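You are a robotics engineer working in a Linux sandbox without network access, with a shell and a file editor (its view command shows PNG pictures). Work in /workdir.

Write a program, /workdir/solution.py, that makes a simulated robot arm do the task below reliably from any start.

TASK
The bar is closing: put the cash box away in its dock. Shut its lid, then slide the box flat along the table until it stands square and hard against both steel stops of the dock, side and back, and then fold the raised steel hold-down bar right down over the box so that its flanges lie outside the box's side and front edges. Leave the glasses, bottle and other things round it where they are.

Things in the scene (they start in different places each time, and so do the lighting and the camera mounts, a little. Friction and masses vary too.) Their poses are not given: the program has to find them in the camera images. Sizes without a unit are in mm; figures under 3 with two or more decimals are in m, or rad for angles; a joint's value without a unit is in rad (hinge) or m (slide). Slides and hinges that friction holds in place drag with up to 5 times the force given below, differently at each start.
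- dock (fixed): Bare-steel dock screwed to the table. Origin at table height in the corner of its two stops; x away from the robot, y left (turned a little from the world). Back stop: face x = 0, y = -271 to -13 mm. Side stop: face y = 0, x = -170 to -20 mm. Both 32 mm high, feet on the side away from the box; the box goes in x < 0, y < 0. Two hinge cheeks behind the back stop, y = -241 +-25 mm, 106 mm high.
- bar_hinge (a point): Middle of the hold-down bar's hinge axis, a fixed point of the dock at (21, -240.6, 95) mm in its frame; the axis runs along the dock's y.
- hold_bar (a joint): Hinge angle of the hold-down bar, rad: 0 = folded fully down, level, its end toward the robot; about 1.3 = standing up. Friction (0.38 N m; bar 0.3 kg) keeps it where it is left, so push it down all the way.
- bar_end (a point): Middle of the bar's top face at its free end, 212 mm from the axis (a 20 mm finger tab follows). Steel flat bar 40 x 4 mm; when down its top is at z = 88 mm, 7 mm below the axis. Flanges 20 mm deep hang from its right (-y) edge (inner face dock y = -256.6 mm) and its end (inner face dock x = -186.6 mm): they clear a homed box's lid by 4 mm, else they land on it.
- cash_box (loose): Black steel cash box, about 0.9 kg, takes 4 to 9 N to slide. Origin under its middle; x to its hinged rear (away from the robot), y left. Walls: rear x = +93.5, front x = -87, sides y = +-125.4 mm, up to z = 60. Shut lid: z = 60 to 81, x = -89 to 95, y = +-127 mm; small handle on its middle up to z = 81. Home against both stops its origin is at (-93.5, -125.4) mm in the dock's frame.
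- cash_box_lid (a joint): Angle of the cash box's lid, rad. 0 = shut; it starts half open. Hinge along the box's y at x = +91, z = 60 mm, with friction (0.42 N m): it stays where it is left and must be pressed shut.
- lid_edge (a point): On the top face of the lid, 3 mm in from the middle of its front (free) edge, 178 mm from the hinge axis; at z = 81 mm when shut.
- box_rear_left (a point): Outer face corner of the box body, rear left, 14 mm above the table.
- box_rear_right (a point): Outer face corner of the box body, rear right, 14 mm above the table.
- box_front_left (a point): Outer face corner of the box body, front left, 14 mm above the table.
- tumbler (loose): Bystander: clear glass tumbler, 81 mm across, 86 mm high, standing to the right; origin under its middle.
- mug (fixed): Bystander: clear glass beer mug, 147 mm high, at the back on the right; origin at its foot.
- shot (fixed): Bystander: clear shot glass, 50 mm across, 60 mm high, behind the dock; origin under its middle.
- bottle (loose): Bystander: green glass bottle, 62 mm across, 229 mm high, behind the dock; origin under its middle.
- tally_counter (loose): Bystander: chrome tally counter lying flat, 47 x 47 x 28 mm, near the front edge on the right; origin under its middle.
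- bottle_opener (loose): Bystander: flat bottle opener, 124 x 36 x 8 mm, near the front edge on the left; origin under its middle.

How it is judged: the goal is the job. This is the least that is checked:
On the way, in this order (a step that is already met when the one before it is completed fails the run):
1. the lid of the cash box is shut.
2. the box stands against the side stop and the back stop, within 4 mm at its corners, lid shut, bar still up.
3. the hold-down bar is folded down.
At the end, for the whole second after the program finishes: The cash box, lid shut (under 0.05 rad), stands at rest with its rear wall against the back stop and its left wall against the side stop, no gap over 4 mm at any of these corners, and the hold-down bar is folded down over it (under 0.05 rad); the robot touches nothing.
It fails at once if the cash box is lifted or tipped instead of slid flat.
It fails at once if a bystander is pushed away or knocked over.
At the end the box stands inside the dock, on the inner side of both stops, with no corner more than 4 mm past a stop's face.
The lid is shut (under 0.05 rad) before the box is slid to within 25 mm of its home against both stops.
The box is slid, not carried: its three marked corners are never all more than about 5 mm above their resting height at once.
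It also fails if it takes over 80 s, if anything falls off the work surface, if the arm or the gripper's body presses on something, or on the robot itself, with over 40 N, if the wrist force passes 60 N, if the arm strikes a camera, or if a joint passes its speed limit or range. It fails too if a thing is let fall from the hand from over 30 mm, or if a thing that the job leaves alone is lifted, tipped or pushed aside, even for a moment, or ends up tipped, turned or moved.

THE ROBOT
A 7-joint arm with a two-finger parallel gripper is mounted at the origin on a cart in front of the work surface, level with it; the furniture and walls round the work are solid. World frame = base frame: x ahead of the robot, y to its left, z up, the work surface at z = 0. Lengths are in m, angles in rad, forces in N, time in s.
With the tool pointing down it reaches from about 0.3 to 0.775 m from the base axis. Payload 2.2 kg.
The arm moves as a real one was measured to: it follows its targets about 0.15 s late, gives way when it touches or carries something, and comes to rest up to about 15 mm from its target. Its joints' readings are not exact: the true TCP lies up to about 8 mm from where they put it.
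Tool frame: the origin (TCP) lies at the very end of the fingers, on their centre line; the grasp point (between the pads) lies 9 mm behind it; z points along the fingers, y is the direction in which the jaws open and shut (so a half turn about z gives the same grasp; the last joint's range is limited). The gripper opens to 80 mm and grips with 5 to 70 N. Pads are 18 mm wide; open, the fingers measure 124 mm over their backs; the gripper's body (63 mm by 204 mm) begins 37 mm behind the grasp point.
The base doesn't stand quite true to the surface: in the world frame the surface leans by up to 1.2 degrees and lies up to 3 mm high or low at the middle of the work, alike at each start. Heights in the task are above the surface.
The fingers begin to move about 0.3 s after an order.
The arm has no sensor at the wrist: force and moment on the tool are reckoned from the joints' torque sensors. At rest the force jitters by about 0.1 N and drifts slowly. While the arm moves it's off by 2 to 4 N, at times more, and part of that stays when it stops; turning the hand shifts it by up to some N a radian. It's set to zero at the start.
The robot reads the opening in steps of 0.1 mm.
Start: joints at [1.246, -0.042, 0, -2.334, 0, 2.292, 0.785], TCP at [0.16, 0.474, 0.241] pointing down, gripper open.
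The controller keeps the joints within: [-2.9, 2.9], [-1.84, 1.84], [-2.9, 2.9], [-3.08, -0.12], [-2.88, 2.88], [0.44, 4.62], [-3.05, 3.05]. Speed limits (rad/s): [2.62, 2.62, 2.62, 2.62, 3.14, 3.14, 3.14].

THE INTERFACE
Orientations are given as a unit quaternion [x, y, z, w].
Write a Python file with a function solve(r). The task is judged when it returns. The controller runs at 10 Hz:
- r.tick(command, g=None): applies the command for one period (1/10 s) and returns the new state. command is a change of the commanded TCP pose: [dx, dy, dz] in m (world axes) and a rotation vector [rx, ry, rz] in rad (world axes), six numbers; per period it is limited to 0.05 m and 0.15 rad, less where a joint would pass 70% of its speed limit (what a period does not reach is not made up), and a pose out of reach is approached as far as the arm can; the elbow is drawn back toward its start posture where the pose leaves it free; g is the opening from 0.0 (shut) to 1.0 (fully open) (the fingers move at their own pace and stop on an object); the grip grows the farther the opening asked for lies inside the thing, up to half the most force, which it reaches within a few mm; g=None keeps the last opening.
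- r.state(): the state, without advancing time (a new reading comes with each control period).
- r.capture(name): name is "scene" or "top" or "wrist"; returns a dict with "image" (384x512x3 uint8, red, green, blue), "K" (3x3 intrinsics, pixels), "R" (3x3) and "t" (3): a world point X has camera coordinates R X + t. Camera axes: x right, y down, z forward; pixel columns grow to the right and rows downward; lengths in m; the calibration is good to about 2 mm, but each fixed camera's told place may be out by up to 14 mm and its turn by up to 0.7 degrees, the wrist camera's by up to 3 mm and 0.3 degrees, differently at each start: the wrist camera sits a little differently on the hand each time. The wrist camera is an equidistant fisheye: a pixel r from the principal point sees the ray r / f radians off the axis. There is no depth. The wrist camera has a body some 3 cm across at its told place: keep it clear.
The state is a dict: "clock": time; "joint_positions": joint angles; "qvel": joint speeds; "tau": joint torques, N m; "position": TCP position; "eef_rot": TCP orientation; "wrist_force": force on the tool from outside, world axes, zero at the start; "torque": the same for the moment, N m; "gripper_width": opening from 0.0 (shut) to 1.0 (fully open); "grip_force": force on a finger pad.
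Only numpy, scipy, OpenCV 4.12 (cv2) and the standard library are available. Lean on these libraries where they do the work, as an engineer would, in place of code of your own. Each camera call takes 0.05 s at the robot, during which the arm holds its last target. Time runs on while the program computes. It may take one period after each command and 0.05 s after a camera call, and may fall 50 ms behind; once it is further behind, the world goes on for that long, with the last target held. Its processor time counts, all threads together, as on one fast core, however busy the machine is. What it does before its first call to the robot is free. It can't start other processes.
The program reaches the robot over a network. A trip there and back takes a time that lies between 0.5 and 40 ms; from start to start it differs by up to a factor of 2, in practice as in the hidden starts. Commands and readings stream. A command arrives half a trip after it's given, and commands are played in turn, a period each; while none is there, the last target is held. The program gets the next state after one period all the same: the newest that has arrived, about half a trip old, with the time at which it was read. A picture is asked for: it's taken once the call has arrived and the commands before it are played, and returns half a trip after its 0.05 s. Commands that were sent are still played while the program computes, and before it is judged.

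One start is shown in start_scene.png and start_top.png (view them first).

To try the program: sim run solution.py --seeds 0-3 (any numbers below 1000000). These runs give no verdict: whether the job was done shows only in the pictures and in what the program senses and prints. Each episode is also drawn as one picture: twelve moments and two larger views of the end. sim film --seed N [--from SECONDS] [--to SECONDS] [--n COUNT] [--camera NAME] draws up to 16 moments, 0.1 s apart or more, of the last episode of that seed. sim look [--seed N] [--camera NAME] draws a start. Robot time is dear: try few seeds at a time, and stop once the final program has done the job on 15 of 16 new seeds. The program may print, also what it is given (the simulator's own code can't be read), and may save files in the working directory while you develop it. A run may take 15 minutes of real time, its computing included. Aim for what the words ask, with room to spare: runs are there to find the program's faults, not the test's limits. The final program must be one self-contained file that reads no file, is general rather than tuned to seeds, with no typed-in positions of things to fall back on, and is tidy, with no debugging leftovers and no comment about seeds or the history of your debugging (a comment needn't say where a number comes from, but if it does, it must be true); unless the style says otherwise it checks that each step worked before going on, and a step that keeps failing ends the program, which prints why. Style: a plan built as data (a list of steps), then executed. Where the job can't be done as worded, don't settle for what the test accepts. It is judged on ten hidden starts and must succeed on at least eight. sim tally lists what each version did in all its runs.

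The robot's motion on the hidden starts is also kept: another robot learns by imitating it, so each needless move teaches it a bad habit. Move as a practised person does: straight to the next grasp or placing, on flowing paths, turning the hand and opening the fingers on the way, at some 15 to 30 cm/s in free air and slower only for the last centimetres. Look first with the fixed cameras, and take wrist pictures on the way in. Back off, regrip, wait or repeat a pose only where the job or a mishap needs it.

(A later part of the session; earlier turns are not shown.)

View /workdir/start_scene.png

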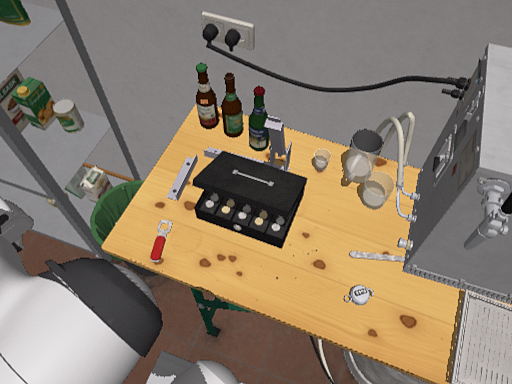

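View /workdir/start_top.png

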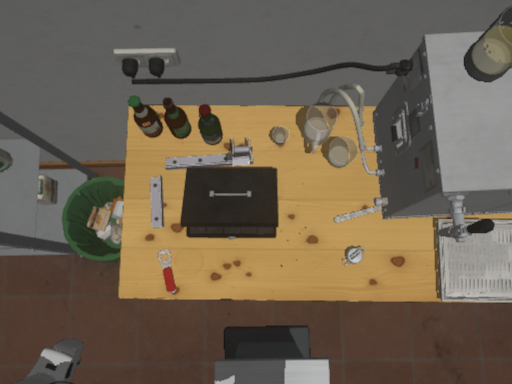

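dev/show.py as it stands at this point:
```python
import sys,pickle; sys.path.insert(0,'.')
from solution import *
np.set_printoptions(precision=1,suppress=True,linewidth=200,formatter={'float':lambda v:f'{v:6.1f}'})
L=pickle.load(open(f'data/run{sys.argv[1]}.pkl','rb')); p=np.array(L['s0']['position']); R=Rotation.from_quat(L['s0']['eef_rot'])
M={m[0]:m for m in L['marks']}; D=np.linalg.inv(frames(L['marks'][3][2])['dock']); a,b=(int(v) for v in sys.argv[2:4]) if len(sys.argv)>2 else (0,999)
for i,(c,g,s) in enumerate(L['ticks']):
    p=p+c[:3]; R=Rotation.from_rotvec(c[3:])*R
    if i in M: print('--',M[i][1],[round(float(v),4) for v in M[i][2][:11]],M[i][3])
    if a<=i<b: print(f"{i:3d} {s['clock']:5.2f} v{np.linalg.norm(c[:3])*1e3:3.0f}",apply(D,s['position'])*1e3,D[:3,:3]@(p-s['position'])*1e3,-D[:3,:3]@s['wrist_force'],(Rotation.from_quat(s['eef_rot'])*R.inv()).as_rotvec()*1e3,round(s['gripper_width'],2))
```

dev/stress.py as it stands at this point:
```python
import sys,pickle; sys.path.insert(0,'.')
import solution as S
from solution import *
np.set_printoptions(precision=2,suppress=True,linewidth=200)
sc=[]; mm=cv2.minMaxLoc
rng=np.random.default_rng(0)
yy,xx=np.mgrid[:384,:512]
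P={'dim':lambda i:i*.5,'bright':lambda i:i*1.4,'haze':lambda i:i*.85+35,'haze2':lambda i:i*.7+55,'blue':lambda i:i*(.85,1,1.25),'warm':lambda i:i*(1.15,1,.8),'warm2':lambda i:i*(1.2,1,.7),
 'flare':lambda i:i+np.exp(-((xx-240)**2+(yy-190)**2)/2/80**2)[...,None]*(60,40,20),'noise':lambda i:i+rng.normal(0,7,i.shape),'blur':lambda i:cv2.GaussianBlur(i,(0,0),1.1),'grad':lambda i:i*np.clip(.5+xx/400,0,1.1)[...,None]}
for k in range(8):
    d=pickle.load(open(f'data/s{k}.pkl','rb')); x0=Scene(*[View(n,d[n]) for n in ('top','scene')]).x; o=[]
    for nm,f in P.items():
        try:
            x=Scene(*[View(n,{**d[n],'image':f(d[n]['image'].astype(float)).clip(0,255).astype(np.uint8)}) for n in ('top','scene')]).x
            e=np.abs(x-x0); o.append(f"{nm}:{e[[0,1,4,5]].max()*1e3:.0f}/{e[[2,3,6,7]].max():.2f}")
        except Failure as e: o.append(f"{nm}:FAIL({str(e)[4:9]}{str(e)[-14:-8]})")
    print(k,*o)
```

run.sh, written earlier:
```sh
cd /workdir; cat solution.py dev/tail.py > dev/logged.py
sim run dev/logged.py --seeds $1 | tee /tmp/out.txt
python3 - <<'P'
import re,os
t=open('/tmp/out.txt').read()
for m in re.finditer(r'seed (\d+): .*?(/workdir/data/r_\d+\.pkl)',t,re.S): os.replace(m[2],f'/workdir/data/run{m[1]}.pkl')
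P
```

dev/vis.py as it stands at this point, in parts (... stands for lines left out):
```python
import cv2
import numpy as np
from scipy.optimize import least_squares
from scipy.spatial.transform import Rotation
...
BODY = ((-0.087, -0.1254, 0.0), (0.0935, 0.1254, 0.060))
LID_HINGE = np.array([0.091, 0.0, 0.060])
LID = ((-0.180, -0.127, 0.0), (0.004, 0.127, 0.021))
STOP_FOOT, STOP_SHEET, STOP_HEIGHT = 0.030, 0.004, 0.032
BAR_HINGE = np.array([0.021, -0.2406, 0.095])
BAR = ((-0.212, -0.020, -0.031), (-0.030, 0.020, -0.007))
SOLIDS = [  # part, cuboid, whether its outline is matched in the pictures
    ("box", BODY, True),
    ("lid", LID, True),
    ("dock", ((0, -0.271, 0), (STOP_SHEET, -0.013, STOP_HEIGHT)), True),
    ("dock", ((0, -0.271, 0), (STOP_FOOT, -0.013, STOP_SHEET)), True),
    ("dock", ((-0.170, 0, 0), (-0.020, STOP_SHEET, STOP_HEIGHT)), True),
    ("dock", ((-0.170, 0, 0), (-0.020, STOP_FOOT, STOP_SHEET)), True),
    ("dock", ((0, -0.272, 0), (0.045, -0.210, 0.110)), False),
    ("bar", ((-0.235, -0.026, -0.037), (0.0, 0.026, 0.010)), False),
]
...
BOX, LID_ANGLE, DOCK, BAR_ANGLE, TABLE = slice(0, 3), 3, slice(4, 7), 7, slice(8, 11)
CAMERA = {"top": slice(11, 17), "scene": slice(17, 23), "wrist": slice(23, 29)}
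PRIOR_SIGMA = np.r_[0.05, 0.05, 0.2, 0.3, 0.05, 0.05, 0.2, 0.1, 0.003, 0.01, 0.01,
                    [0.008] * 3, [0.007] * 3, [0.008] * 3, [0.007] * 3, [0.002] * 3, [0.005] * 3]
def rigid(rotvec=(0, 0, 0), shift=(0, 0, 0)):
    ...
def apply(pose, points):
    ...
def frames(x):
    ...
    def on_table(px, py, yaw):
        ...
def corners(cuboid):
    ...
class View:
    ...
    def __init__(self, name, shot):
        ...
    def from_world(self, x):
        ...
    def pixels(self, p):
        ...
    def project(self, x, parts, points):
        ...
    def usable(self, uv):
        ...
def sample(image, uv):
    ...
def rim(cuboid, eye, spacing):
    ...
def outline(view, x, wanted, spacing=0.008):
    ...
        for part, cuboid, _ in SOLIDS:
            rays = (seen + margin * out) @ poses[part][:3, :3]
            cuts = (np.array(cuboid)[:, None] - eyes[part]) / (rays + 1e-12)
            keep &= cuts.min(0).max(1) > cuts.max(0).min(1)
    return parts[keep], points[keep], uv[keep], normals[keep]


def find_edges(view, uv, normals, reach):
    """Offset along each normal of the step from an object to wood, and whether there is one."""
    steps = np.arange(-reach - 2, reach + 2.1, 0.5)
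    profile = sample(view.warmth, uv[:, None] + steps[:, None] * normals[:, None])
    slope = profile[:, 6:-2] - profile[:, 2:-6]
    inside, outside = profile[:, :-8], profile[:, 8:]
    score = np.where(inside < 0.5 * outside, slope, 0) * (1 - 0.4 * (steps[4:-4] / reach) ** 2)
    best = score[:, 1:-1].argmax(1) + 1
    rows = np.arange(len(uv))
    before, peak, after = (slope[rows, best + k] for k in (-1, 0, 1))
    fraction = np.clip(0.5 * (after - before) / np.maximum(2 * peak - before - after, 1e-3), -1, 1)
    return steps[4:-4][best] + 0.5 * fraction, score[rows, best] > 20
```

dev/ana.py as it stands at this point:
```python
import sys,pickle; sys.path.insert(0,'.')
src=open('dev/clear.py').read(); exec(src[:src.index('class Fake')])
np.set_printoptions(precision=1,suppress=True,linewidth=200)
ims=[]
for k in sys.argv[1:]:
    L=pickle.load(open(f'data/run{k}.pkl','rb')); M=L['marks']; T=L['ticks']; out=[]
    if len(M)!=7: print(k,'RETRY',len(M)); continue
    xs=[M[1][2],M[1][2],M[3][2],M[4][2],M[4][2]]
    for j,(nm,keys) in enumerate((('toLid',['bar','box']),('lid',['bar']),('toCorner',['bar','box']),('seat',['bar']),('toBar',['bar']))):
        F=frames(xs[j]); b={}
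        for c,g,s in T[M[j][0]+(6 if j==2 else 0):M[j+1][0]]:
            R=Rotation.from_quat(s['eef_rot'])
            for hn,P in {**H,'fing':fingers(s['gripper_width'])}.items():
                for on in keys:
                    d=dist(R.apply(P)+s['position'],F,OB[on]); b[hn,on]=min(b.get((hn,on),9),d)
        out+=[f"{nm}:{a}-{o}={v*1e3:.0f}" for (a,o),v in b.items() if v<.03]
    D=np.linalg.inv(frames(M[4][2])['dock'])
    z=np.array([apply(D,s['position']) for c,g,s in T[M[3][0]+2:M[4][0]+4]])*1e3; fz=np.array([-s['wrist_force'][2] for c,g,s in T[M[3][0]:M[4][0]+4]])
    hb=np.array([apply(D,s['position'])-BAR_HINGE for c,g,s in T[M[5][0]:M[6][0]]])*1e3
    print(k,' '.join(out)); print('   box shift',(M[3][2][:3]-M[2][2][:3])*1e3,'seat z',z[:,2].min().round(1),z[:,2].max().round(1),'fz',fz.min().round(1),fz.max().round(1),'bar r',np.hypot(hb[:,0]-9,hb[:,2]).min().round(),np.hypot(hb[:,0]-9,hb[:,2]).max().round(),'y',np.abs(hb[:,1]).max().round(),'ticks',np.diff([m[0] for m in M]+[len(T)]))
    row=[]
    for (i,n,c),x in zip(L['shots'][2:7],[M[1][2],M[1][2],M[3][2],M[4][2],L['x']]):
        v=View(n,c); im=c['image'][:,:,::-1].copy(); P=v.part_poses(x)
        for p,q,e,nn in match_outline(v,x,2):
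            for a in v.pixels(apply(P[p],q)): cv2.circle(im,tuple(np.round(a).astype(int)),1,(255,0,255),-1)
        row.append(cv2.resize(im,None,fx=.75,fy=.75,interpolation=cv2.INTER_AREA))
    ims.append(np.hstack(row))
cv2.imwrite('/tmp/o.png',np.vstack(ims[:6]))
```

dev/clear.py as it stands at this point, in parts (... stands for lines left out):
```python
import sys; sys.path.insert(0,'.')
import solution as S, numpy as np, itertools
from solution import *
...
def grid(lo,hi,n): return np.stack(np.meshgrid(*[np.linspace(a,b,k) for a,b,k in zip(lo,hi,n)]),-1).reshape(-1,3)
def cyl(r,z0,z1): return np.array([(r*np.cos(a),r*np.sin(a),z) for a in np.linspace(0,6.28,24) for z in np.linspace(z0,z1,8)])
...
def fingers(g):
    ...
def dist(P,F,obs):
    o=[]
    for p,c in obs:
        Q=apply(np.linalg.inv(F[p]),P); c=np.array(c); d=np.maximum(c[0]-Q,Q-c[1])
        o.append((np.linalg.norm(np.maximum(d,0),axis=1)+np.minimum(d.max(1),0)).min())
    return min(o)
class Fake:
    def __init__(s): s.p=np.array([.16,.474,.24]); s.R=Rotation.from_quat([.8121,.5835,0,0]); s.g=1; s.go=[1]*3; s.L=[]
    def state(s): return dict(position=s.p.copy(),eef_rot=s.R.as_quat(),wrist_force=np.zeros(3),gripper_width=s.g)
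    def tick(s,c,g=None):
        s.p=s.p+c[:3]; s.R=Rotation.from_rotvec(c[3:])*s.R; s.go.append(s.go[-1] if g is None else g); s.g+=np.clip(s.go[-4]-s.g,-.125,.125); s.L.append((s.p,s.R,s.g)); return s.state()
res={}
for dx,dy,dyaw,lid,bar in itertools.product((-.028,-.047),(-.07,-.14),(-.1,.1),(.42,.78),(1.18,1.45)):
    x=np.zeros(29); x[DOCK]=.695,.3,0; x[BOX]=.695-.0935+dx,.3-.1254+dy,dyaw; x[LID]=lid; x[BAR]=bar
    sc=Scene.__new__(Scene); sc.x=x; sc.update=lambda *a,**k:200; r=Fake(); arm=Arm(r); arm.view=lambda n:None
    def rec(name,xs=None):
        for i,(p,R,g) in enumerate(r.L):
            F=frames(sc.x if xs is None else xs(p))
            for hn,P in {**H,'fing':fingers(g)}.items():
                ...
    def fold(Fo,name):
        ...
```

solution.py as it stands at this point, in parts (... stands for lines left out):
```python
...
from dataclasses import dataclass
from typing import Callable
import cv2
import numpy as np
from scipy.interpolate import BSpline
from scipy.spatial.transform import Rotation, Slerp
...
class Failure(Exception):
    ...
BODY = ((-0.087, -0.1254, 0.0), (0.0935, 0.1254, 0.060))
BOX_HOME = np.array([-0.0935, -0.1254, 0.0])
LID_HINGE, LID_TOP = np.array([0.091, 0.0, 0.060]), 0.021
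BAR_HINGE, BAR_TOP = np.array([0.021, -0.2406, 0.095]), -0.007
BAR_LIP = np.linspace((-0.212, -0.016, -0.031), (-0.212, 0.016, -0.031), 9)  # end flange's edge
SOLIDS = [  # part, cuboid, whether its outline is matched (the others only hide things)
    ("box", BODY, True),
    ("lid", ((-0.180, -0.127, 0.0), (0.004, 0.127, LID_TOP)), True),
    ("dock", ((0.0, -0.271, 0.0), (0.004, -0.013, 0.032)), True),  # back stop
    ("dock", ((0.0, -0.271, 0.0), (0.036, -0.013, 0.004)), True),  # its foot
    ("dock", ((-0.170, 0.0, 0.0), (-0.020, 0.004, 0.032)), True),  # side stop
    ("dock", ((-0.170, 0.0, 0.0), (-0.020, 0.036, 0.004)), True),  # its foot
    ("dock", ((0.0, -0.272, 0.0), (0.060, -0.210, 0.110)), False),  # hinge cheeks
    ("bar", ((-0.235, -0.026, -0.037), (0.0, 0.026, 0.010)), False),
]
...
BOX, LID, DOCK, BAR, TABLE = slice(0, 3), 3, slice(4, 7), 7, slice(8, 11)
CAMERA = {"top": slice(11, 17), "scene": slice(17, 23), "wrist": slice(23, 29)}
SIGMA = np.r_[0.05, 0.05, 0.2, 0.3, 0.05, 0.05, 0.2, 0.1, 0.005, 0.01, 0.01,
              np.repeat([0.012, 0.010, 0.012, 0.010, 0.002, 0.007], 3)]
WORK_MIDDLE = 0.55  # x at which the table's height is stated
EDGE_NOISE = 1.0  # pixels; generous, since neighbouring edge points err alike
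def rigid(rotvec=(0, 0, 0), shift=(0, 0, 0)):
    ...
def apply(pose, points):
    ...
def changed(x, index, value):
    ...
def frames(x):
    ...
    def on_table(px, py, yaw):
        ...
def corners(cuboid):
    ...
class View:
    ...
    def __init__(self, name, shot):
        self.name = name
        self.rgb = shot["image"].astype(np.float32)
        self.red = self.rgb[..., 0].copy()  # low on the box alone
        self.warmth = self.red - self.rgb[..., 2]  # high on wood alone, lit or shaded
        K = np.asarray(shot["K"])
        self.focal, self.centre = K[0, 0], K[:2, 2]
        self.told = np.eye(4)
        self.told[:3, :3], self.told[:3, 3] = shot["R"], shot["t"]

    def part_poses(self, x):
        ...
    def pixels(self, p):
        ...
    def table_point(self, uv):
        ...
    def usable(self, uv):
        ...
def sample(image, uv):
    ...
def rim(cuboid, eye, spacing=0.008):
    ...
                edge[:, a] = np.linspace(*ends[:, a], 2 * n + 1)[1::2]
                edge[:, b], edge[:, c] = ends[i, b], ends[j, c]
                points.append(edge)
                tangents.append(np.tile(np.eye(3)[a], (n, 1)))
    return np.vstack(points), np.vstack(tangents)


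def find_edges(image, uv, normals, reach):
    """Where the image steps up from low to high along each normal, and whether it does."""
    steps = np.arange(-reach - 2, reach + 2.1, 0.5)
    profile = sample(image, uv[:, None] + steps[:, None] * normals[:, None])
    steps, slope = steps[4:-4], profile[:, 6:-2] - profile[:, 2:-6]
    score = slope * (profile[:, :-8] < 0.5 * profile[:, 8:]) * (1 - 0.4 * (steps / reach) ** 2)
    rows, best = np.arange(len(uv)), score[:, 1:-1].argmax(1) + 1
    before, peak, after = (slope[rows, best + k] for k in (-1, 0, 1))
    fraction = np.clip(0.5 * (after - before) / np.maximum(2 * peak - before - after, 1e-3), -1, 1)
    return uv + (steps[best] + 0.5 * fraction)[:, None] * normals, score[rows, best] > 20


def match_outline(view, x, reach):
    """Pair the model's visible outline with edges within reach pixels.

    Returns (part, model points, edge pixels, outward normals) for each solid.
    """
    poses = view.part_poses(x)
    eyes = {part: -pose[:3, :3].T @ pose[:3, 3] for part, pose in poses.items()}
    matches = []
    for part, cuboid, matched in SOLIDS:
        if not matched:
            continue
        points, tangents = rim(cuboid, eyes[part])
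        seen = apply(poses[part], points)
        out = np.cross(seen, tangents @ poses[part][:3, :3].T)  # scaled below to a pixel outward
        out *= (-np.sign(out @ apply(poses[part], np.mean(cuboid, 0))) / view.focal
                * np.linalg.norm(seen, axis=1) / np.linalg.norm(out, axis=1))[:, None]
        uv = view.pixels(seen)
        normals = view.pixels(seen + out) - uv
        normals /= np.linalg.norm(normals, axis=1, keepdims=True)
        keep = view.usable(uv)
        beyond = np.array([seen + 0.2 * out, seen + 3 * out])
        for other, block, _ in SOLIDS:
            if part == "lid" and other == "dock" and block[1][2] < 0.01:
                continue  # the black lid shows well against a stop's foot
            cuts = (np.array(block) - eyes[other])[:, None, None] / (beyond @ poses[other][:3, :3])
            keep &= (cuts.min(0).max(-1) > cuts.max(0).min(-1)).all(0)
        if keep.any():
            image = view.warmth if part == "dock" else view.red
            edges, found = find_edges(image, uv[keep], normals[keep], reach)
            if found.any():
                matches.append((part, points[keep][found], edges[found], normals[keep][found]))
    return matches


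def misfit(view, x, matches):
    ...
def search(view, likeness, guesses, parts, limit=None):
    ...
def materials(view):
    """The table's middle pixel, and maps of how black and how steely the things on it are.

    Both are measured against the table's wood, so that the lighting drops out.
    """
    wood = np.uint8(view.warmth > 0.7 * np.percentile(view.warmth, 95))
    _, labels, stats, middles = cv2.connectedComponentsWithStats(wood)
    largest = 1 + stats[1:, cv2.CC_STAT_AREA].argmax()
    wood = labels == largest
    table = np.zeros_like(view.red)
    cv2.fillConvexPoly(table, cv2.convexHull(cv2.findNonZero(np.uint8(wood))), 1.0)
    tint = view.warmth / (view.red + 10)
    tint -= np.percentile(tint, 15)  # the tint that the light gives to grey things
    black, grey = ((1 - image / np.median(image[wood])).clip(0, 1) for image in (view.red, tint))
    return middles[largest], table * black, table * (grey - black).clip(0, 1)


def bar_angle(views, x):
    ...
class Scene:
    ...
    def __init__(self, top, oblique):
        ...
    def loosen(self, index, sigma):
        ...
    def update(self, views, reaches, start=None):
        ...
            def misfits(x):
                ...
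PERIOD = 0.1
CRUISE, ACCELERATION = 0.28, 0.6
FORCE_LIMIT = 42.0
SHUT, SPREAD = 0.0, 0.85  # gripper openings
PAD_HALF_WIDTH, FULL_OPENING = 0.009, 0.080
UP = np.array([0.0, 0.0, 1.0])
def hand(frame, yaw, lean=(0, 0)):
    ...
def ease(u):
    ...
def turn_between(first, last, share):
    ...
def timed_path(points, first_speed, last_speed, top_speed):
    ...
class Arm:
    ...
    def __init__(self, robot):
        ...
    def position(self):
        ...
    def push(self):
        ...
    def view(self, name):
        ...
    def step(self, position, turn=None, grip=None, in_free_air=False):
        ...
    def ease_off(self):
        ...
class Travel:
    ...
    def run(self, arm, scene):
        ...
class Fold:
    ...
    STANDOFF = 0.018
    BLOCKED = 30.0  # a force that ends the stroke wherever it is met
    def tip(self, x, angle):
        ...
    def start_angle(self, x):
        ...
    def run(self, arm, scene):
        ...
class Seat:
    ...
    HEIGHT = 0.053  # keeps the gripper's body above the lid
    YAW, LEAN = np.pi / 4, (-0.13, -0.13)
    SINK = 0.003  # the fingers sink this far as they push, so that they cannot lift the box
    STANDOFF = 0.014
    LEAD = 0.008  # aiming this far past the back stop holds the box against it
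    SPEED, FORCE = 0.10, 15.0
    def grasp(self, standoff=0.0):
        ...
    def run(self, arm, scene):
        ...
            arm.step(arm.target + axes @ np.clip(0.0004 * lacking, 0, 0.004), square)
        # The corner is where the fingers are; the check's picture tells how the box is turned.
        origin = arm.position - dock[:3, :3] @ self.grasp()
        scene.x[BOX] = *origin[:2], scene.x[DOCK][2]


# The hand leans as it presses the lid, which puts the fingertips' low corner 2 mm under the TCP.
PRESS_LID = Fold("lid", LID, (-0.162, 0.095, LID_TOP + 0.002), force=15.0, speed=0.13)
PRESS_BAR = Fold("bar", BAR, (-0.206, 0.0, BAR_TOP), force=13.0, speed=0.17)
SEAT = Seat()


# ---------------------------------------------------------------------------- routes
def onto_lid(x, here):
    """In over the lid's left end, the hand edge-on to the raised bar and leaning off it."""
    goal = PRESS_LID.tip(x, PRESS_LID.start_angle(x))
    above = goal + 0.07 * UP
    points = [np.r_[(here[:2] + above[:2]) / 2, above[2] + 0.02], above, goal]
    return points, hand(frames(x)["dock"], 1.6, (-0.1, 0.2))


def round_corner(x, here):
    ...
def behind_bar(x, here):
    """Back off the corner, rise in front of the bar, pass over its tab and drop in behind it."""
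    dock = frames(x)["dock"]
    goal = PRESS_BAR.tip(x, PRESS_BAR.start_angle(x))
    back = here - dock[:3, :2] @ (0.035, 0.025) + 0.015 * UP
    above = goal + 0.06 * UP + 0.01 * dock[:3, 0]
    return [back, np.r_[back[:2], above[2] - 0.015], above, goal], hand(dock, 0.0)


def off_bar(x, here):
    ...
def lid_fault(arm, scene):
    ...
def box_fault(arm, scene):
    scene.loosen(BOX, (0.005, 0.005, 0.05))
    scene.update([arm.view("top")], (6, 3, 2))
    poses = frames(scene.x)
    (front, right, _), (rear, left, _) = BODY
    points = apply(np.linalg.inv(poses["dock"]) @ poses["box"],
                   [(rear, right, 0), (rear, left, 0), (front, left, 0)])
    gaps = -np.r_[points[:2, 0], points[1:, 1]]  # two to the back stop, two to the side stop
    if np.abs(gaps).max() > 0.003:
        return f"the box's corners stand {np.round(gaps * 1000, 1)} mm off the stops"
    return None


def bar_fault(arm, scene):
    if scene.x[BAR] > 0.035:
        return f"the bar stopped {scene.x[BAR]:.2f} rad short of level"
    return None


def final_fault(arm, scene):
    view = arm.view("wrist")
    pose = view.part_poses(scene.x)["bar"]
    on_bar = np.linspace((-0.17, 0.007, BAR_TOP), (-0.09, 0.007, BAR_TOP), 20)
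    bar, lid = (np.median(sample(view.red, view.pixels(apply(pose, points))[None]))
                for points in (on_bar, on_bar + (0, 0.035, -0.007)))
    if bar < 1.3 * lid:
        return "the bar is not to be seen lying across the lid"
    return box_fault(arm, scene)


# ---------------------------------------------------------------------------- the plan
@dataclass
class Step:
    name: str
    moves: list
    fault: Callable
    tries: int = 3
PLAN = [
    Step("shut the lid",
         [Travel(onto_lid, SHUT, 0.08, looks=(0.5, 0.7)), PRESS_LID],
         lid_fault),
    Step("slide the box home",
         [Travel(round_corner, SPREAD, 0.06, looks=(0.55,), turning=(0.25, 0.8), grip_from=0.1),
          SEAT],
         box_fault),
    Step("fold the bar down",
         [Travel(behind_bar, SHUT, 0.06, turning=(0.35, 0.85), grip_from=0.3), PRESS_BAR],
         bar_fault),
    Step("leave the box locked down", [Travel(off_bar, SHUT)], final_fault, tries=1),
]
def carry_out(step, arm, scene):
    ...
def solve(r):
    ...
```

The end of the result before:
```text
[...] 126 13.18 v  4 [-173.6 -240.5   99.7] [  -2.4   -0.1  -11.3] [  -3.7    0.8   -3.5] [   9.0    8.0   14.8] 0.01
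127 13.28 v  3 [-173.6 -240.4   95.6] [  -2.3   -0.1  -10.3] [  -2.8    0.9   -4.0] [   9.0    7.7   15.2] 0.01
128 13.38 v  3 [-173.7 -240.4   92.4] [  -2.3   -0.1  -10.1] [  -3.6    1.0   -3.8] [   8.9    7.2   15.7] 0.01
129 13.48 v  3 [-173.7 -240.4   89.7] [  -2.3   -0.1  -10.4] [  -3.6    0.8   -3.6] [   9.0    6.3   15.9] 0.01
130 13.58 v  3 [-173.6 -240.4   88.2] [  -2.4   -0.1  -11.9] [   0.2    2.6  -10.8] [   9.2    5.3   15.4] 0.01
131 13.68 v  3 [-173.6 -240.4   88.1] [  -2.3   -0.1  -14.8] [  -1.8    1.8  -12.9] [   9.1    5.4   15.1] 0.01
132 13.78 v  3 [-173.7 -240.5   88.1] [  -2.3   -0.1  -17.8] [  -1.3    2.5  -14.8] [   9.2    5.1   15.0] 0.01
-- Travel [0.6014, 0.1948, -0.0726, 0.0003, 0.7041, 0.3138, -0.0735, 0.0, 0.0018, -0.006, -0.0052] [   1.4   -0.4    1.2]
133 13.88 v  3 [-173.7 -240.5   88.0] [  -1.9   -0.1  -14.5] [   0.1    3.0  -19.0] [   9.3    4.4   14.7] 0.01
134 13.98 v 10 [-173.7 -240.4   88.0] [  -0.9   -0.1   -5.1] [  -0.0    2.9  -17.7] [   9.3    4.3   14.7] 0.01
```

```bash
cd /workdir; python3 dev/show.py 20 18 46; python3 - <<'E'
import sys,pickle; sys.path.insert(0,'.')
from solution import *
L=pickle.load(open('data/run21.pkl','rb')); ims=[]
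for (i,n,c),x in ((L['shots'][5],L['marks'][4][2]),(L['shots'][7],L['x'])):
    v=View(n,c); z=7; im=cv2.resize(c['image'][:,:,::-1],None,fx=z,fy=z,interpolation=cv2.INTER_CUBIC)
    for p,q,e,nn in match_outline(v,x,3):
        for a in e: cv2.circle(im,tuple(np.round((a+.5)*z-.5).astype(int)),2,(255,0,255) if p!='dock' else (0,255,0),-1)
    ims.append(im[135*z:255*z,145*z:285*z])
cv2.imwrite('/tmp/o.png',np.hstack(ims))
E
sim film --seed 20 --from 2.4 --to 4.2 --n 9 --camera top
```

View /tmp/o.png

```text
-- Travel [0.5575, 0.0058, 0.1001, 0.6642, 0.6895, 0.3, 0.0044, 1.32, -0.0005, -0.0079, 0.0013] [   0.0    0.0    0.0]
 18  2.22 v 27 [-234.3 -128.2  268.4] [  29.2  -16.1   -6.7] [   1.1    1.0   -0.6] [  32.9   10.6  -41.4] 0.01
 19  2.32 v 28 [-222.3 -137.7  265.5] [  36.9  -24.5  -10.8] [   2.1   -1.8   -0.6] [  27.4   12.3  -40.5] 0.01
 20  2.42 v 26 [-206.2 -151.6  261.2] [  38.8  -26.8  -17.3] [   1.6   -1.9   -0.9] [  22.3    8.3  -35.5] 0.01
 21  2.52 v 21 [-187.1 -171.5  253.9] [  32.4  -18.4  -22.9] [   2.1   -1.5   -0.7] [  13.0    3.1  -27.9] 0.01
 22  2.62 v 18 [-170.3 -189.6  242.3] [  23.6   -7.5  -26.1] [   1.5    1.0    0.1] [   1.3   -0.2  -22.2] 0.01
 23  2.72 v 16 [-158.8 -199.8  227.1] [  15.9   -0.5  -26.2] [   0.0    0.3    0.3] [  -5.6    0.9  -18.9] 0.01
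 24  2.82 v 11 [-152.2 -203.8  210.3] [  10.0    3.0  -20.1] [   0.1   -1.6   -0.7] [ -10.6    3.6  -16.5] 0.01
-- Fold [0.5619, 0.0094, 0.0934, 0.664, 0.6963, 0.3032, -0.002, 1.32, 0.0032, -0.0071, -0.0021] [  -1.0    0.7    0.4]
 25  2.92 v 13 [-149.1 -204.1  194.9] [  -3.1    2.3  -13.1] [   0.3   -0.8   -0.4] [ -14.9    6.4  -13.9] 0.01
 26  3.02 v 13 [-149.5 -203.1  183.7] [ -12.0    0.5  -11.1] [  -0.2   -0.4    0.2] [ -19.2   12.7   -8.7] 0.01
 27  3.12 v 13 [-154.8 -202.4  175.1] [ -15.3   -1.1  -12.4] [   0.5    0.9   -6.9] [ -18.1   20.0   -3.2] 0.01
 28  3.22 v 13 [-160.3 -203.0  169.0] [ -17.6   -1.2  -16.9] [  -0.1    0.1   -7.1] [ -12.1   21.1   -0.1] 0.01
 29  3.32 v 13 [-167.2 -203.6  160.9] [ -17.6   -1.2  -19.9] [  -1.8    0.4   -6.9] [  -7.3   20.8    5.7] 0.01
 30  3.42 v 13 [-175.6 -204.4  150.5] [ -15.1   -1.1  -21.2] [  -3.0    0.5   -5.3] [  -4.9   19.7    8.8] 0.01
 31  3.52 v 13 [-184.0 -205.3  140.2] [ -11.8   -0.6  -23.0] [  -1.0    0.4   -4.4] [  -3.0   18.3   10.0] 0.01
 32  3.62 v 11 [-190.8 -206.1  129.6] [  -8.3   -0.1  -22.6] [  -1.5    0.5   -4.8] [  -1.7   16.8   10.6] 0.01
 33  3.72 v  8 [-195.7 -206.7  118.9] [  -5.6    0.2  -20.0] [  -2.6    0.6   -4.6] [  -1.1   15.5   10.8] 0.01
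 34  3.82 v  7 [-199.0 -207.1  109.2] [  -3.7    0.5  -16.6] [   0.4    1.9   -5.5] [  -1.7   15.7   10.8] 0.01
 35  3.92 v  5 [-201.2 -207.3  101.3] [  -2.4    0.6  -13.7] [   1.9    1.3   -5.3] [  -2.9   16.8   10.7] 0.01
 36  4.02 v  4 [-202.6 -207.5   95.4] [  -1.6    0.8  -11.7] [   1.7    0.7   -4.2] [  -3.8   17.4   10.4] 0.01
 37  4.12 v  3 [-203.5 -207.6   91.1] [  -0.8    0.8  -10.5] [   1.3    0.1   -3.9] [  -4.3   17.6   10.3] 0.01
 38  4.22 v  3 [-204.1 -207.6   87.8] [  -0.2    0.9  -10.2] [   0.6    1.0   -4.4] [  -4.6   17.9   10.1] 0.01
 39  4.32 v  3 [-204.5 -207.7   85.0] [   0.2    1.0  -10.4] [   0.7    0.6   -5.3] [  -4.9   18.4    9.9] 0.01
 40  4.42 v  3 [-204.9 -207.8   82.3] [   0.6    1.0  -10.7] [   1.2    0.3   -6.1] [  -5.1   18.9    9.9] 0.01
 41  4.52 v  3 [-204.9 -207.8   81.6] [   0.6    1.0  -13.0] [   5.9    1.2  -15.7] [  -5.4   18.3   10.5] 0.01
-- Travel [0.5619, 0.0094, 0.0934, 0.0, 0.6963, 0.3032, -0.002, 1.32, 0.0032, -0.0071, -0.0021] [  -1.0    0.7    0.4]
 42  4.62 v  3 [-204.9 -207.8   81.5] [   0.5    0.9   -9.8] [   5.8    1.0  -17.1] [  -5.9   18.1   10.6] 0.01
 43  4.72 v  9 [-204.9 -207.8   81.7] [   0.2    0.3   -0.7] [   5.7    1.0  -15.1] [  -5.9   17.8   10.8] 0.01
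 44  4.82 v 14 [-204.7 -207.7   82.0] [  -0.2   -0.1   12.6] [   3.2    0.3   -6.1] [  -5.1   17.2   10.5] 0.01
 45  4.92 v  9 [-203.9 -207.4   83.8] [  -1.0   -0.8   19.6] [   1.0   -0.2    0.0] [  -2.6   14.0   10.0] 0.01
-- Seat [0.559, 0.01, 0.1178, -0.0006, 0.696, 0.3036, -0.0023, 1.32, 0.0028, -0.0071, -0.0018] [   0.5    0.2    1.4]
-- Travel [0.6016, 0.1776, -0.0035, -0.0004, 0.696, 0.3037, -0.0025, 1.32, 0.0028, -0.0071, -0.0014] [   0.5    0.2    1.4]
-- Fold [0.6016, 0.1776, -0.0035, -0.0004, 0.696, 0.3037, -0.0025, 1.32, 0.0028, -0.0071, -0.0014] [   4.1   -0.4    1.6]
-- Travel [0.6016, 0.1776, -0.0035, -0.0004, 0.696, 0.3037, -0.0025, 0.0, 0.0028, -0.0071, -0.0014] [   4.1   -0.4    1.6]
picture: /workdir/pics/part_1_20.png
```

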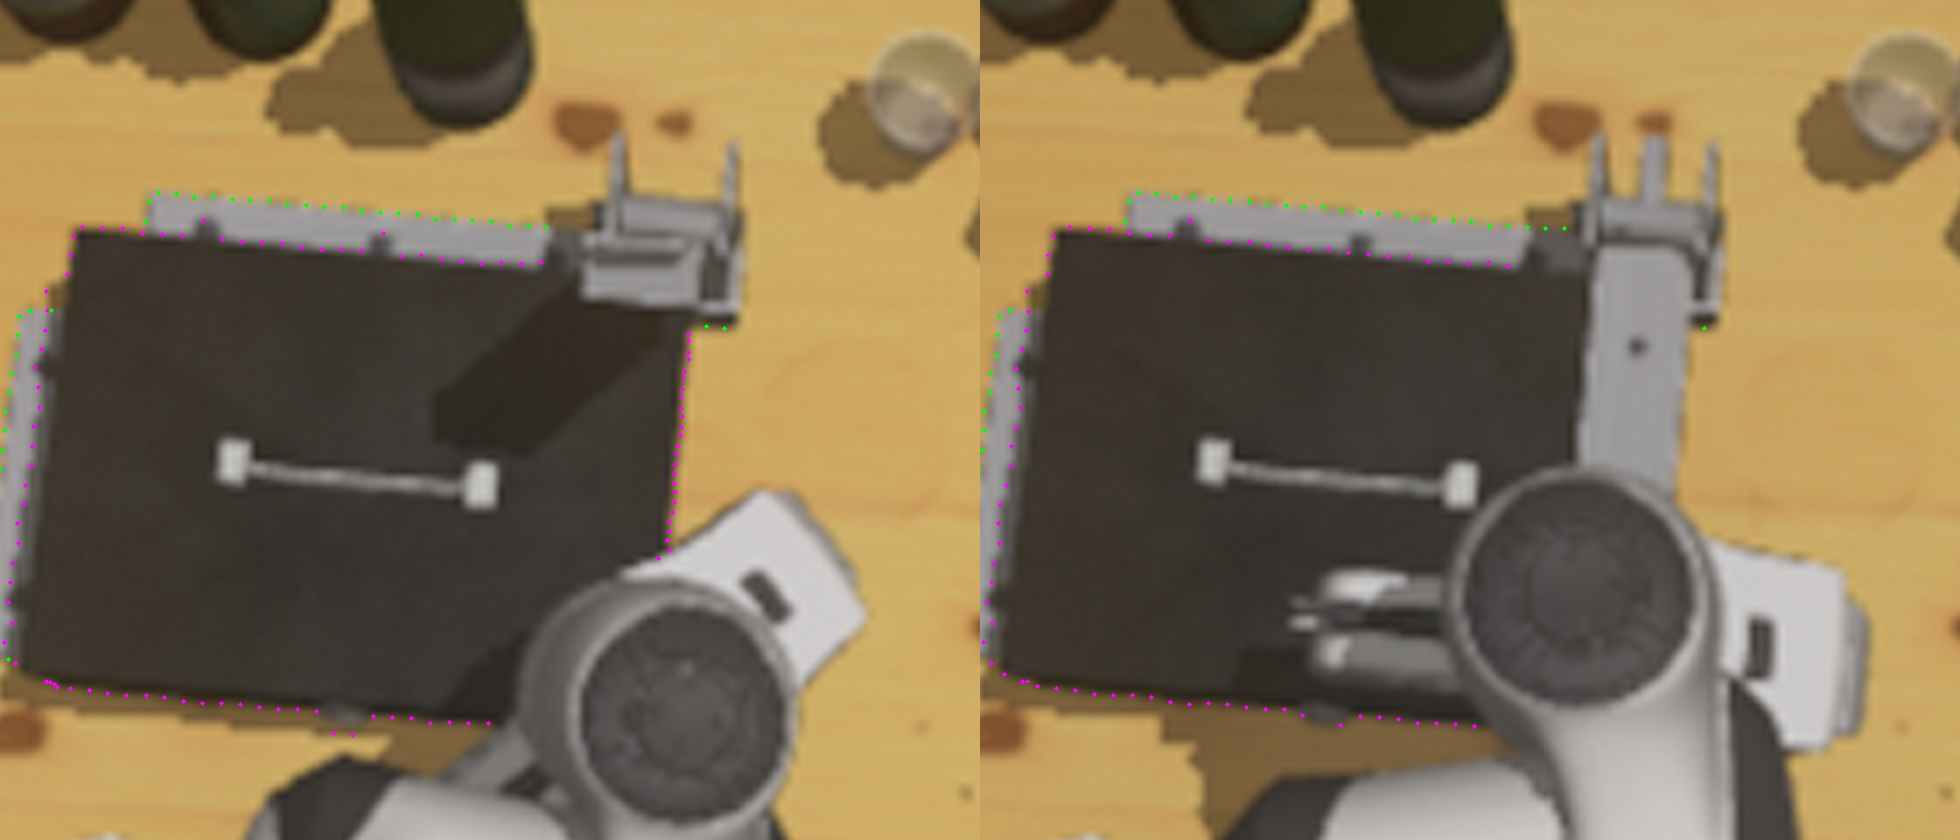

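```bash
cd /workdir; python3 - <<'E'
s=open('solution.py').read()
s=s.replace('''  # low on the box alone
        self.warmth = self.red - self.rgb[..., 2]  # high on wood alone, lit or shaded
''','''
        self.warmth = self.red - self.rgb[..., 2]  # high on wood, low on steel and on the box
        self.tint = self.warmth / (self.red + 10)  # likewise, and about the same in shade
''')
a=s.index("def find_edges"); b=s.index("def match_outline")
s=s[:a]+'''def find_edges(view, uv, normals, reach):
    """Where along each normal a thing ends and wood begins, and whether there is such a place.

    The border of a shadow does not count, since the tint stays the same across it.
    """
    steps = np.arange(-reach - 1, reach + 1.1, 0.5)
    lines = uv[:, None] + steps[:, None] * normals[:, None]
    slope, tinting = (profile[:, 4:] - profile[:, :-4]
                      for profile in (sample(view.warmth, lines), sample(view.tint, lines)))
    steps = steps[2:-2]
    score = slope * tinting.clip(0) * (1 - 0.4 * (steps / reach) ** 2)
    rows, best = np.arange(len(uv)), score[:, 1:-1].argmax(1) + 1
    before, peak, after = (slope[rows, best + k] for k in (-1, 0, 1))
    fraction = np.clip(0.5 * (after - before) / np.maximum(2 * peak - before - after, 1e-3), -1, 1)
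    return uv + (steps[best] + 0.5 * fraction)[:, None] * normals, score[rows, best] > 3


'''+s[b:]
s=s.replace('''            if part == "lid" and other == "dock" and block[1][2] < 0.01:
                continue  # the black lid shows well against a stop's foot
''','')
s=s.replace('''            image = view.warmth if part == "dock" else view.red
            edges, found = find_edges(image,''','''            edges, found = find_edges(view,''')
s=s.replace("Pair the model's visible outline with edges within reach pixels.","Pair the model's outline, where it shows against the table, with edges within reach pixels.")
s=s.replace('''    tint = view.warmth / (view.red + 10)
    tint -= np.percentile(tint, 15)  # the tint that the light gives to grey things
''','''    tint = view.tint - np.percentile(view.tint, 15)  # less what the light gives to grey things
''')
s=s.replace('''    return points, hand(frames(x)["dock"], 1.6, (-0.1, 0.2))''','''    dock = frames(x)["dock"]
    left_of_bar = apply(np.linalg.inv(dock), goal)[1] - BAR_HINGE[1]
    yaw = np.interp(left_of_bar, (0.02, 0.13), (2.2, 1.3))  # the nearer, the more it turns away
    return points, hand(dock, yaw, (-0.15, 0.22))''')
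s=s.replace("(-0.162, 0.095, LID_TOP + 0.002)","(-0.162, 0.102, LID_TOP + 0.002)")
a=s.index("def final_fault"); b=s.index("# ---------------------------------------------------------------------------- the plan")
s=s[:a]+'''def final_fault(arm, scene):
    """The fingers might have slipped off the bar, so look for its bright steel on the black lid."""
    view = arm.view("wrist")
    pose = view.part_poses(scene.x)["bar"]
    on_bar = np.linspace((-0.17, 0.007, BAR_TOP), (-0.09, 0.007, BAR_TOP), 20)
    bar, lid = (np.median(sample(view.red, view.pixels(apply(pose, points))[None]))
                for points in (on_bar, on_bar + (0, 0.035, -0.007)))
    if bar < 1.3 * lid:
        return "the bar is not to be seen lying across the lid"
    return None


'''+s[b:]
open('solution.py','w').write(s)
t=open('dev/clear.py').read()
t=t.replace("(-.07,-.14),(-.1,.1)","(-.055,-.09,-.12,-.15,-.19),(-.12,.12)").replace("(1.18,1.45)","(1.2,1.45)")
open('dev/clear.py','w').write(t)
E
cat > dev/replay.py <<'E'
import sys,pickle,glob; sys.path.insert(0,'.')
from solution import *
np.set_printoptions(precision=1,suppress=True,linewidth=200)
def gaps(x):
    P = frames(x); (f, rr, _), (b, l, _) = BODY
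    p = apply(np.linalg.inv(P["dock"]) @ P["box"], [(b, rr, 0), (b, l, 0), (f, l, 0)])
    return -np.r_[p[:2, 0], p[1:, 1]] * 1e3
for fn in sorted(glob.glob('data/run*.pkl')):
    L=pickle.load(open(fn,'rb')); V=[View(n,c) for i,n,c in L['shots']]; M=L['marks']
    if len(M)!=7: continue
    S=Scene(V[0],V[1]); n=[S.update([V[2]],(28,14,5,2)),S.update([V[3]],(12,5,2))]; d1=(S.x-M[1][2])[:8]*1e3
    S.x[LID]=0; S.loosen(BOX,(.01,.01,.06)); n.append(S.update([V[4]],(28,14,5,2))); d2=(S.x-M[3][2])[:3]*1e3
    D=frames(S.x)['dock']; o=L['ticks'][M[4][0]-1][2]['position']-D[:3,:3]@SEAT.grasp(); S.x[BOX]=*o[:2],S.x[6]; g0=gaps(S.x)
    S.loosen(BOX,(.005,.005,.05)); n.append(S.update([V[5]],(6,3,2)))
    v=V[6] if V[6].name=='wrist' else None; r=0
    if v:
        pose=v.part_poses(changed(S.x,BAR,0))['bar']; ob=np.linspace((-0.17, 0.007, BAR_TOP), (-0.09, 0.007, BAR_TOP), 20)
        a,b=(np.median(sample(v.red, v.pixels(apply(pose, p))[None])) for p in (ob,ob+(0,.035,-.007))); r=a/b
    print(fn[5:-4],np.array(n),d1,d2,g0,gaps(S.x),round(float(r),1))
E
export OMP_NUM_THREADS=1; python3 dev/replay.py; python3 dev/stress.py; python3 dev/clear.py
```

```text
run1 [153 168  42  91] [-0.  -0.4  0.2 -1.3 -0.  -0.2  0.   0. ] [ 0.1 -0.3  0.6] [ 1.2  1.2 -0.7 -0.7] [-0.3  0.3  1.1  1.5] 0.0
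run2 [153 160  42 100] [ 0.2 -0.3  0.2  0.2  0.1  0.   0.5  5. ] [-0.1 -0.2  0. ] [ 2.5  2.5 -4.  -4. ] [1.7 0.8 1.6 1. ] 3.4
run20 [184 200  48  95] [ 0.  -0.1  0.4  0.  -0.   0.1  0.4  0. ] [-0.  -0.1  0.6] [3.7 3.7 0.4 0.4] [1.  0.4 1.2 0.8] 4.5
run21 [162 153  42 108] [ 0.6  0.3  0.5 -0.4  0.4  0.4 -0.   0. ] [0.4 0.4 0.5] [0.7 0.7 0.4 0.4] [0.4 0.2 1.1 1. ] 3.3
run22 [146 161  45  90] [ 0.2  0.  -0.1  0.2  0.2  0.2  0.6  0. ] [-0.   0.2 -0.9] [ 1.7  1.7 -0.5 -0.5] [-0.   0.8  0.9  1.5] 4.0
run3 [168 175  43  89] [ 0.3 -0.4 -0.8  0.1  0.2  0.   0.4  5. ] [ 0.1 -0.3  0.6] [ 3.2  3.2 -1.2 -1.2] [0.5 0.9 1.3 1.6] 3.1
run4 [159 177  44  97] [-0.5  0.4 -0.4 -0.1 -0.5  0.4 -0.5  5. ] [-0.   0.2 -0.1] [1.  1.  0.4 0.4] [0.6 0.8 1.2 1.4] 3.2
run5 [173 194  43 109] [-0.1 -0.4 -0.3  0.2 -0.  -0.1  0.1  5. ] [-0.3 -0.6  0.3] [ 3.6  3.6 -0.1 -0.1] [1.2 0.8 1.7 1.4] 4.5
run6 [158 164  43  90] [ 0.  -0.2 -0.2  0.5 -0.1  0.1  0.1  0. ] [-0.1  0.   0. ] [ 3.1  3.1 -0.3 -0.3] [0.6 0.8 1.3 1.4] 4.0
0 dim:0/0.00 bright:2/0.00 haze:0/0.00 haze2:0/0.00 blue:1/0.00 warm:1/0.00 warm2:1/0.00 flare:1/0.01 noise:1/0.00 blur:1/0.00 grad:0/0.00
1 dim:0/0.00 bright:2/0.00 haze:1/0.00 haze2:0/0.00 blue:1/0.00 warm:0/0.00 warm2:1/0.00 flare:1/0.00 noise:1/0.00 blur:2/0.00 grad:0/0.00
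2 dim:0/0.00 bright:1/0.00 haze:0/0.00 haze2:0/0.00 blue:1/0.01 warm:1/0.00 warm2:1/0.00 flare:1/0.00 noise:0/0.00 blur:2/0.00 grad:0/0.00
3 dim:0/0.00 bright:4/0.00 haze:0/0.00 haze2:0/0.00 blue:2/0.00 warm:0/0.00 warm2:1/0.00 flare:2/0.00 noise:1/0.00 blur:4/0.01 grad:0/0.00
4 dim:0/0.00 bright:3/0.01 haze:0/0.00 haze2:0/0.00 blue:2/0.01 warm:1/0.00 warm2:1/0.00 flare:0/0.00 noise:1/0.00 blur:2/0.00 grad:0/0.00
5 dim:0/0.00 bright:4/0.00 haze:0/0.00 haze2:0/0.00 blue:2/0.01 warm:0/0.00 warm2:1/0.00 flare:3/0.00 noise:0/0.00 blur:3/0.00 grad:0/0.00
6 dim:2/0.00 bright:1/0.00 haze:2/0.00 haze2:1/0.00 blue:1/0.01 warm:2/0.00 warm2:2/0.00 flare:2/0.00 noise:1/0.00 blur:2/0.01 grad:1/0.00
7 dim:0/0.00 bright:3/0.01 haze:0/0.00 haze2:0/0.00 blue:2/0.00 warm:1/0.00 warm2:1/0.00 flare:1/0.01 noise:1/0.00 blur:3/0.00 grad:0/0.00
Traceback (most recent call last):
  File "/workdir/dev/clear.py", line 46, in <module>
    sc.place_box_home(); D=frames(sc.x)['dock']; r.p=apply(D,BOX_HOME+SEAT.grasp()); r.R=hand(D,SEAT.YAW,SEAT.LEAN); arm.state=r.state(); arm.target=r.p; arm.target_turn=r.R; r.L=[(r.p,r.R,r.g)]; rec('4 home')
    ^^^^^^^^^^^^^^^^^
AttributeError: 'Scene' object has no attribute 'place_box_home'
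```

```bash
cd /workdir; sed -i 's/np.abs(gaps).max() > 0.003:/np.abs(gaps).max() > 0.0035:/' solution.py; sed -i "s/sc.place_box_home();/sc.x[BOX]=.695-.0935,.3-.1254,0;/" dev/clear.py; export OMP_NUM_THREADS=1; python3 dev/clear.py; awk 'length>100' solution.py
```

```text
('1 to lid', 'body', 'bar') -2 (24, 26, -0.028, -0.19, -0.12, 0.78, 1.2)
('1 to lid', 'body', 'box') 34 (23, 24, -0.028, -0.09, -0.12, 0.78, 1.2)
('1 to lid', 'fing', 'bar') 17 (24, 26, -0.028, -0.19, -0.12, 0.78, 1.2)
('1 to lid', 'fing', 'box') 16 (25, 26, -0.028, -0.19, -0.12, 0.78, 1.2)
('1 to lid', 'wrist', 'bar') 15 (25, 26, -0.028, -0.19, -0.12, 0.78, 1.2)
('2 lid', 'body', 'bar') -1 (0, 12, -0.028, -0.19, -0.12, 0.78, 1.2)
('2 lid', 'body', 'box') 27 (2, 12, -0.047, -0.19, 0.12, 0.78, 1.2)
('2 lid', 'fing', 'bar') 19 (0, 12, -0.028, -0.19, -0.12, 0.78, 1.2)
('2 lid', 'fing', 'box') -2 (2, 12, -0.028, -0.19, -0.12, 0.78, 1.2)
('2 lid', 'wrist', 'bar') 10 (1, 12, -0.028, -0.19, -0.12, 0.78, 1.2)
('3 to corner', 'body', 'bar') 21 (4, 18, -0.028, -0.19, -0.12, 0.42, 1.2)
('3 to corner', 'body', 'box') 16 (17, 18, -0.028, -0.055, -0.12, 0.42, 1.2)
('3 to corner', 'fing', 'box') 9 (17, 18, -0.028, -0.055, -0.12, 0.42, 1.2)
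('4 home', 'body', 'box') 13 (0, 1, -0.028, -0.055, -0.12, 0.42, 1.2)
('4 home', 'fing', 'box') -1 (0, 1, -0.028, -0.055, -0.12, 0.42, 1.2)
('5 to bar', 'body', 'bar') 22 (20, 21, -0.028, -0.055, -0.12, 0.42, 1.45)
('5 to bar', 'body', 'box') 34 (0, 20, -0.028, -0.055, -0.12, 0.42, 1.2)
('5 to bar', 'cam', 'bar') 29 (5, 20, -0.028, -0.055, -0.12, 0.42, 1.2)
('5 to bar', 'fing', 'bar') 16 (17, 21, -0.028, -0.055, -0.12, 0.42, 1.45)
('5 to bar', 'fing', 'box') 10 (0, 20, -0.028, -0.055, -0.12, 0.42, 1.2)
('6 bar', 'body', 'bar') 21 (1, 12, -0.028, -0.055, -0.12, 0.42, 1.45)
('6 bar', 'fing', 'bar') 0 (4, 12, -0.028, -0.055, -0.12, 0.42, 1.2)
('6 bar', 'fing', 'box') 7 (11, 12, -0.028, -0.055, -0.12, 0.42, 1.2)
```

```bash
cd /workdir; python3 - <<'E'
s=open('solution.py').read()
s=s.replace('''    yaw = np.interp(left_of_bar, (0.02, 0.13), (2.2, 1.3))  # the nearer, the more it turns away
    return points, hand(dock, yaw, (-0.15, 0.22))''','''    near = np.interp(left_of_bar, (0.03, 0.13), (1, 0))  # the nearer, the more it turns away
    return points, hand(dock, 1.3 + 0.9 * near, (-0.1 - 0.22 * near, 0.2 + 0.08 * near))''')
open('solution.py','w').write(s)
t=open('dev/clear.py').read()
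t=t.replace("    x=np.zeros(29);","    if dx+.125*abs(dyaw)>-.02: dx=-.02-.125*abs(dyaw)\n    x=np.zeros(29);")
open('dev/clear.py','w').write(t)
E
export OMP_NUM_THREADS=1; python3 dev/clear.py | head -12;  bash dev/run.sh 20-21; python3 dev/ana.py 20 21
```

```text
('1 to lid', 'body', 'bar') 8 (24, 26, -0.035, -0.19, -0.12, 0.78, 1.2)
('1 to lid', 'body', 'box') 27 (24, 25, -0.047, -0.19, 0.12, 0.78, 1.2)
('1 to lid', 'fing', 'bar') 27 (24, 26, -0.035, -0.19, -0.12, 0.78, 1.2)
('1 to lid', 'fing', 'box') 15 (24, 25, -0.035, -0.19, -0.12, 0.42, 1.2)
('1 to lid', 'wrist', 'bar') 29 (25, 26, -0.035, -0.19, -0.12, 0.78, 1.2)
('2 lid', 'body', 'bar') 9 (0, 12, -0.035, -0.19, -0.12, 0.78, 1.2)
('2 lid', 'body', 'box') 23 (2, 12, -0.035, -0.19, 0.12, 0.78, 1.2)
('2 lid', 'fing', 'bar') 29 (0, 12, -0.035, -0.19, -0.12, 0.78, 1.2)
('2 lid', 'fing', 'box') -3 (5, 12, -0.035, -0.19, -0.12, 0.78, 1.2)
('2 lid', 'wrist', 'bar') 29 (0, 12, -0.035, -0.19, -0.12, 0.78, 1.2)
('3 to corner', 'body', 'box') 16 (17, 18, -0.035, -0.055, -0.12, 0.42, 1.2)
('3 to corner', 'fing', 'box') 9 (17, 18, -0.035, -0.055, -0.12, 0.42, 1.2)
seed 20: ran (16.62 s)
  peaks (forces smoothed over 0.04 s; joint_speed as a share of its limit): {'wrist_N': 23.09, 'joint_speed': 0.48}
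  printed:
    lid_fault lid 0.000 bar 1.320 [ 28.7  52.3 160.6 177.6] [ 28.7  52.3 160.6 177.6] [  4.4   2.2 -18.1] [532, 179, 183]
    box_fault lid -0.001 bar 1.320 [3.3 3.3 0.6 0.6] [0.7 0.6 1.1 1. ] [15.9 13.5 -5.5] [42, 95]
    bar_fault lid -0.001 bar 0.000 [0.7 0.6 1.1 1. ] [0.7 0.6 1.1 1. ] [  3.5  -0.2 -15.5] []
    final_fault lid -0.001 bar 0.000 [0.7 0.6 1.1 1. ] [0.7 0.6 1.1 1. ] [-0.2  0.2 -0.6] []
    Done: the cash box is shut, home in its dock and under the bar.
    /workdir/data/r_53142794.pkl
seed 21: ran (15.81 s, 0.09 s of it while the program computed)
  peaks (forces smoothed over 0.04 s; joint_speed as a share of its limit): {'wrist_N': 25.41, 'joint_speed': 0.47}
  printed:
    lid_fault lid 0.001 bar 1.365 [45.4 26.1 75.9 62. ] [45.4 26.1 75.9 62. ] [  3.1   1.8 -17.7] [402, 173, 171]
    box_fault lid 0.000 bar 1.365 [-0.5 -0.5  0.6  0.6] [0.4 0.4 1.1 1.1] [17.5 12.7 -8. ] [44, 110]
    bar_fault lid 0.000 bar 0.000 [0.4 0.4 1.1 1.1] [0.4 0.4 1.1 1.1] [  1.2   1.7 -13.2] []
    final_fault lid 0.000 bar 0.000 [0.4 0.4 1.1 1.1] [0.4 0.4 1.1 1.1] [-0.2  0.3  0.5] []
    Done: the cash box is shut, home in its dock and under the bar.
    /workdir/data/r_55803395.pkl
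seed 20 drawn, picture: /workdir/pics/film_28_20.png
seed 21 drawn, picture: /workdir/pics/film_28_21.png
2 run
20 toLid:fing-box=25 toCorner:body-box=26 toCorner:fing-box=14 toBar:fing-bar=17
   box shift [-4.7  1.  26.1] seat z 49.7 53.4 fz -13.0 0.0 bar r 198.0 207.0 y 3.0 ticks [24 19 21 25 26 27  7]
21 toLid:fing-box=29 toCorner:fing-box=17 toBar:fing-bar=16
   box shift [-2.3  3.  29.3] seat z 51.2 54.1 fz -9.9 2.8 bar r 198.0 206.0 y 2.0 ticks [23 20 21 16 26 27  7]
```

```bash
cd /workdir; awk 'length>100' solution.py; md5sum solution.py; sim run solution.py --seeds 100-107
```

```text
2e5070002e9b88ce5b75c0d9e671fd6c  solution.py
seed 100: ran (16.15 s, 0.1 s of it while the program computed)
  peaks (forces smoothed over 0.04 s; joint_speed as a share of its limit): {'wrist_N': 27.69, 'joint_speed': 0.45}
  printed:
    Done: the cash box is shut, home in its dock and under the bar.
seed 101: ran (17.53 s, 0.08 s of it while the program computed)
  peaks (forces smoothed over 0.04 s; joint_speed as a share of its limit): {'wrist_N': 23.26, 'joint_speed': 0.48}
  printed:
    Try 1 to slide the box home: the box's corners stand [0.4 8.8 0.7 6.8] mm off the stops.
    Done: the cash box is shut, home in its dock and under the bar.
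seed 102: ran (16.22 s, 0.11 s of it while the program computed)
  peaks (forces smoothed over 0.04 s; joint_speed as a share of its limit): {'wrist_N': 27.36, 'joint_speed': 0.47}
  printed:
    Done: the cash box is shut, home in its dock and under the bar.
seed 103: ran (17.21 s, 0.08 s of it while the program computed)
  peaks (forces smoothed over 0.04 s; joint_speed as a share of its limit): {'wrist_N': 24.65, 'joint_speed': 0.48}
  printed:
    Done: the cash box is shut, home in its dock and under the bar.
seed 104: ran (15.75 s, 0.1 s of it while the program computed)
  peaks (forces smoothed over 0.04 s; joint_speed as a share of its limit): {'wrist_N': 21.06, 'joint_speed': 0.48}
  printed:
    Done: the cash box is shut, home in its dock and under the bar.
seed 105: ran (16.5 s, 0.09 s of it while the program computed)
  peaks (forces smoothed over 0.04 s; joint_speed as a share of its limit): {'wrist_N': 28.72, 'joint_speed': 0.49}
  printed:
    Done: the cash box is shut, home in its dock and under the bar.
seed 106: stopped at 7.43 s: the force at the wrist passed 60 N (7.43 s, 0.07 s of it while the program computed)
  peaks (forces smoothed over 0.04 s; joint_speed as a share of its limit): {'wrist_N': 60.58, 'joint_speed': 0.59}
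seed 107: ran (16.5 s, 0.07 s of it while the program computed)
  peaks (forces smoothed over 0.04 s; joint_speed as a share of its limit): {'wrist_N': 22.17, 'joint_speed': 0.53}
  printed:
    Done: the cash box is shut, home in its dock and under the bar.
seed 100 drawn, picture: /workdir/pics/film_36_100.png
seed 101 drawn, picture: /workdir/pics/film_36_101.png
seed 102 drawn, picture: /workdir/pics/film_36_102.png
seed 103 drawn, picture: /workdir/pics/film_36_103.png
seed 104 drawn, picture: /workdir/pics/film_36_104.png
seed 105 drawn, picture: /workdir/pics/film_36_105.png
seed 106 drawn, picture: /workdir/pics/film_36_106.png
seed 107 drawn, picture: /workdir/pics/film_36_107.png
8 run
```

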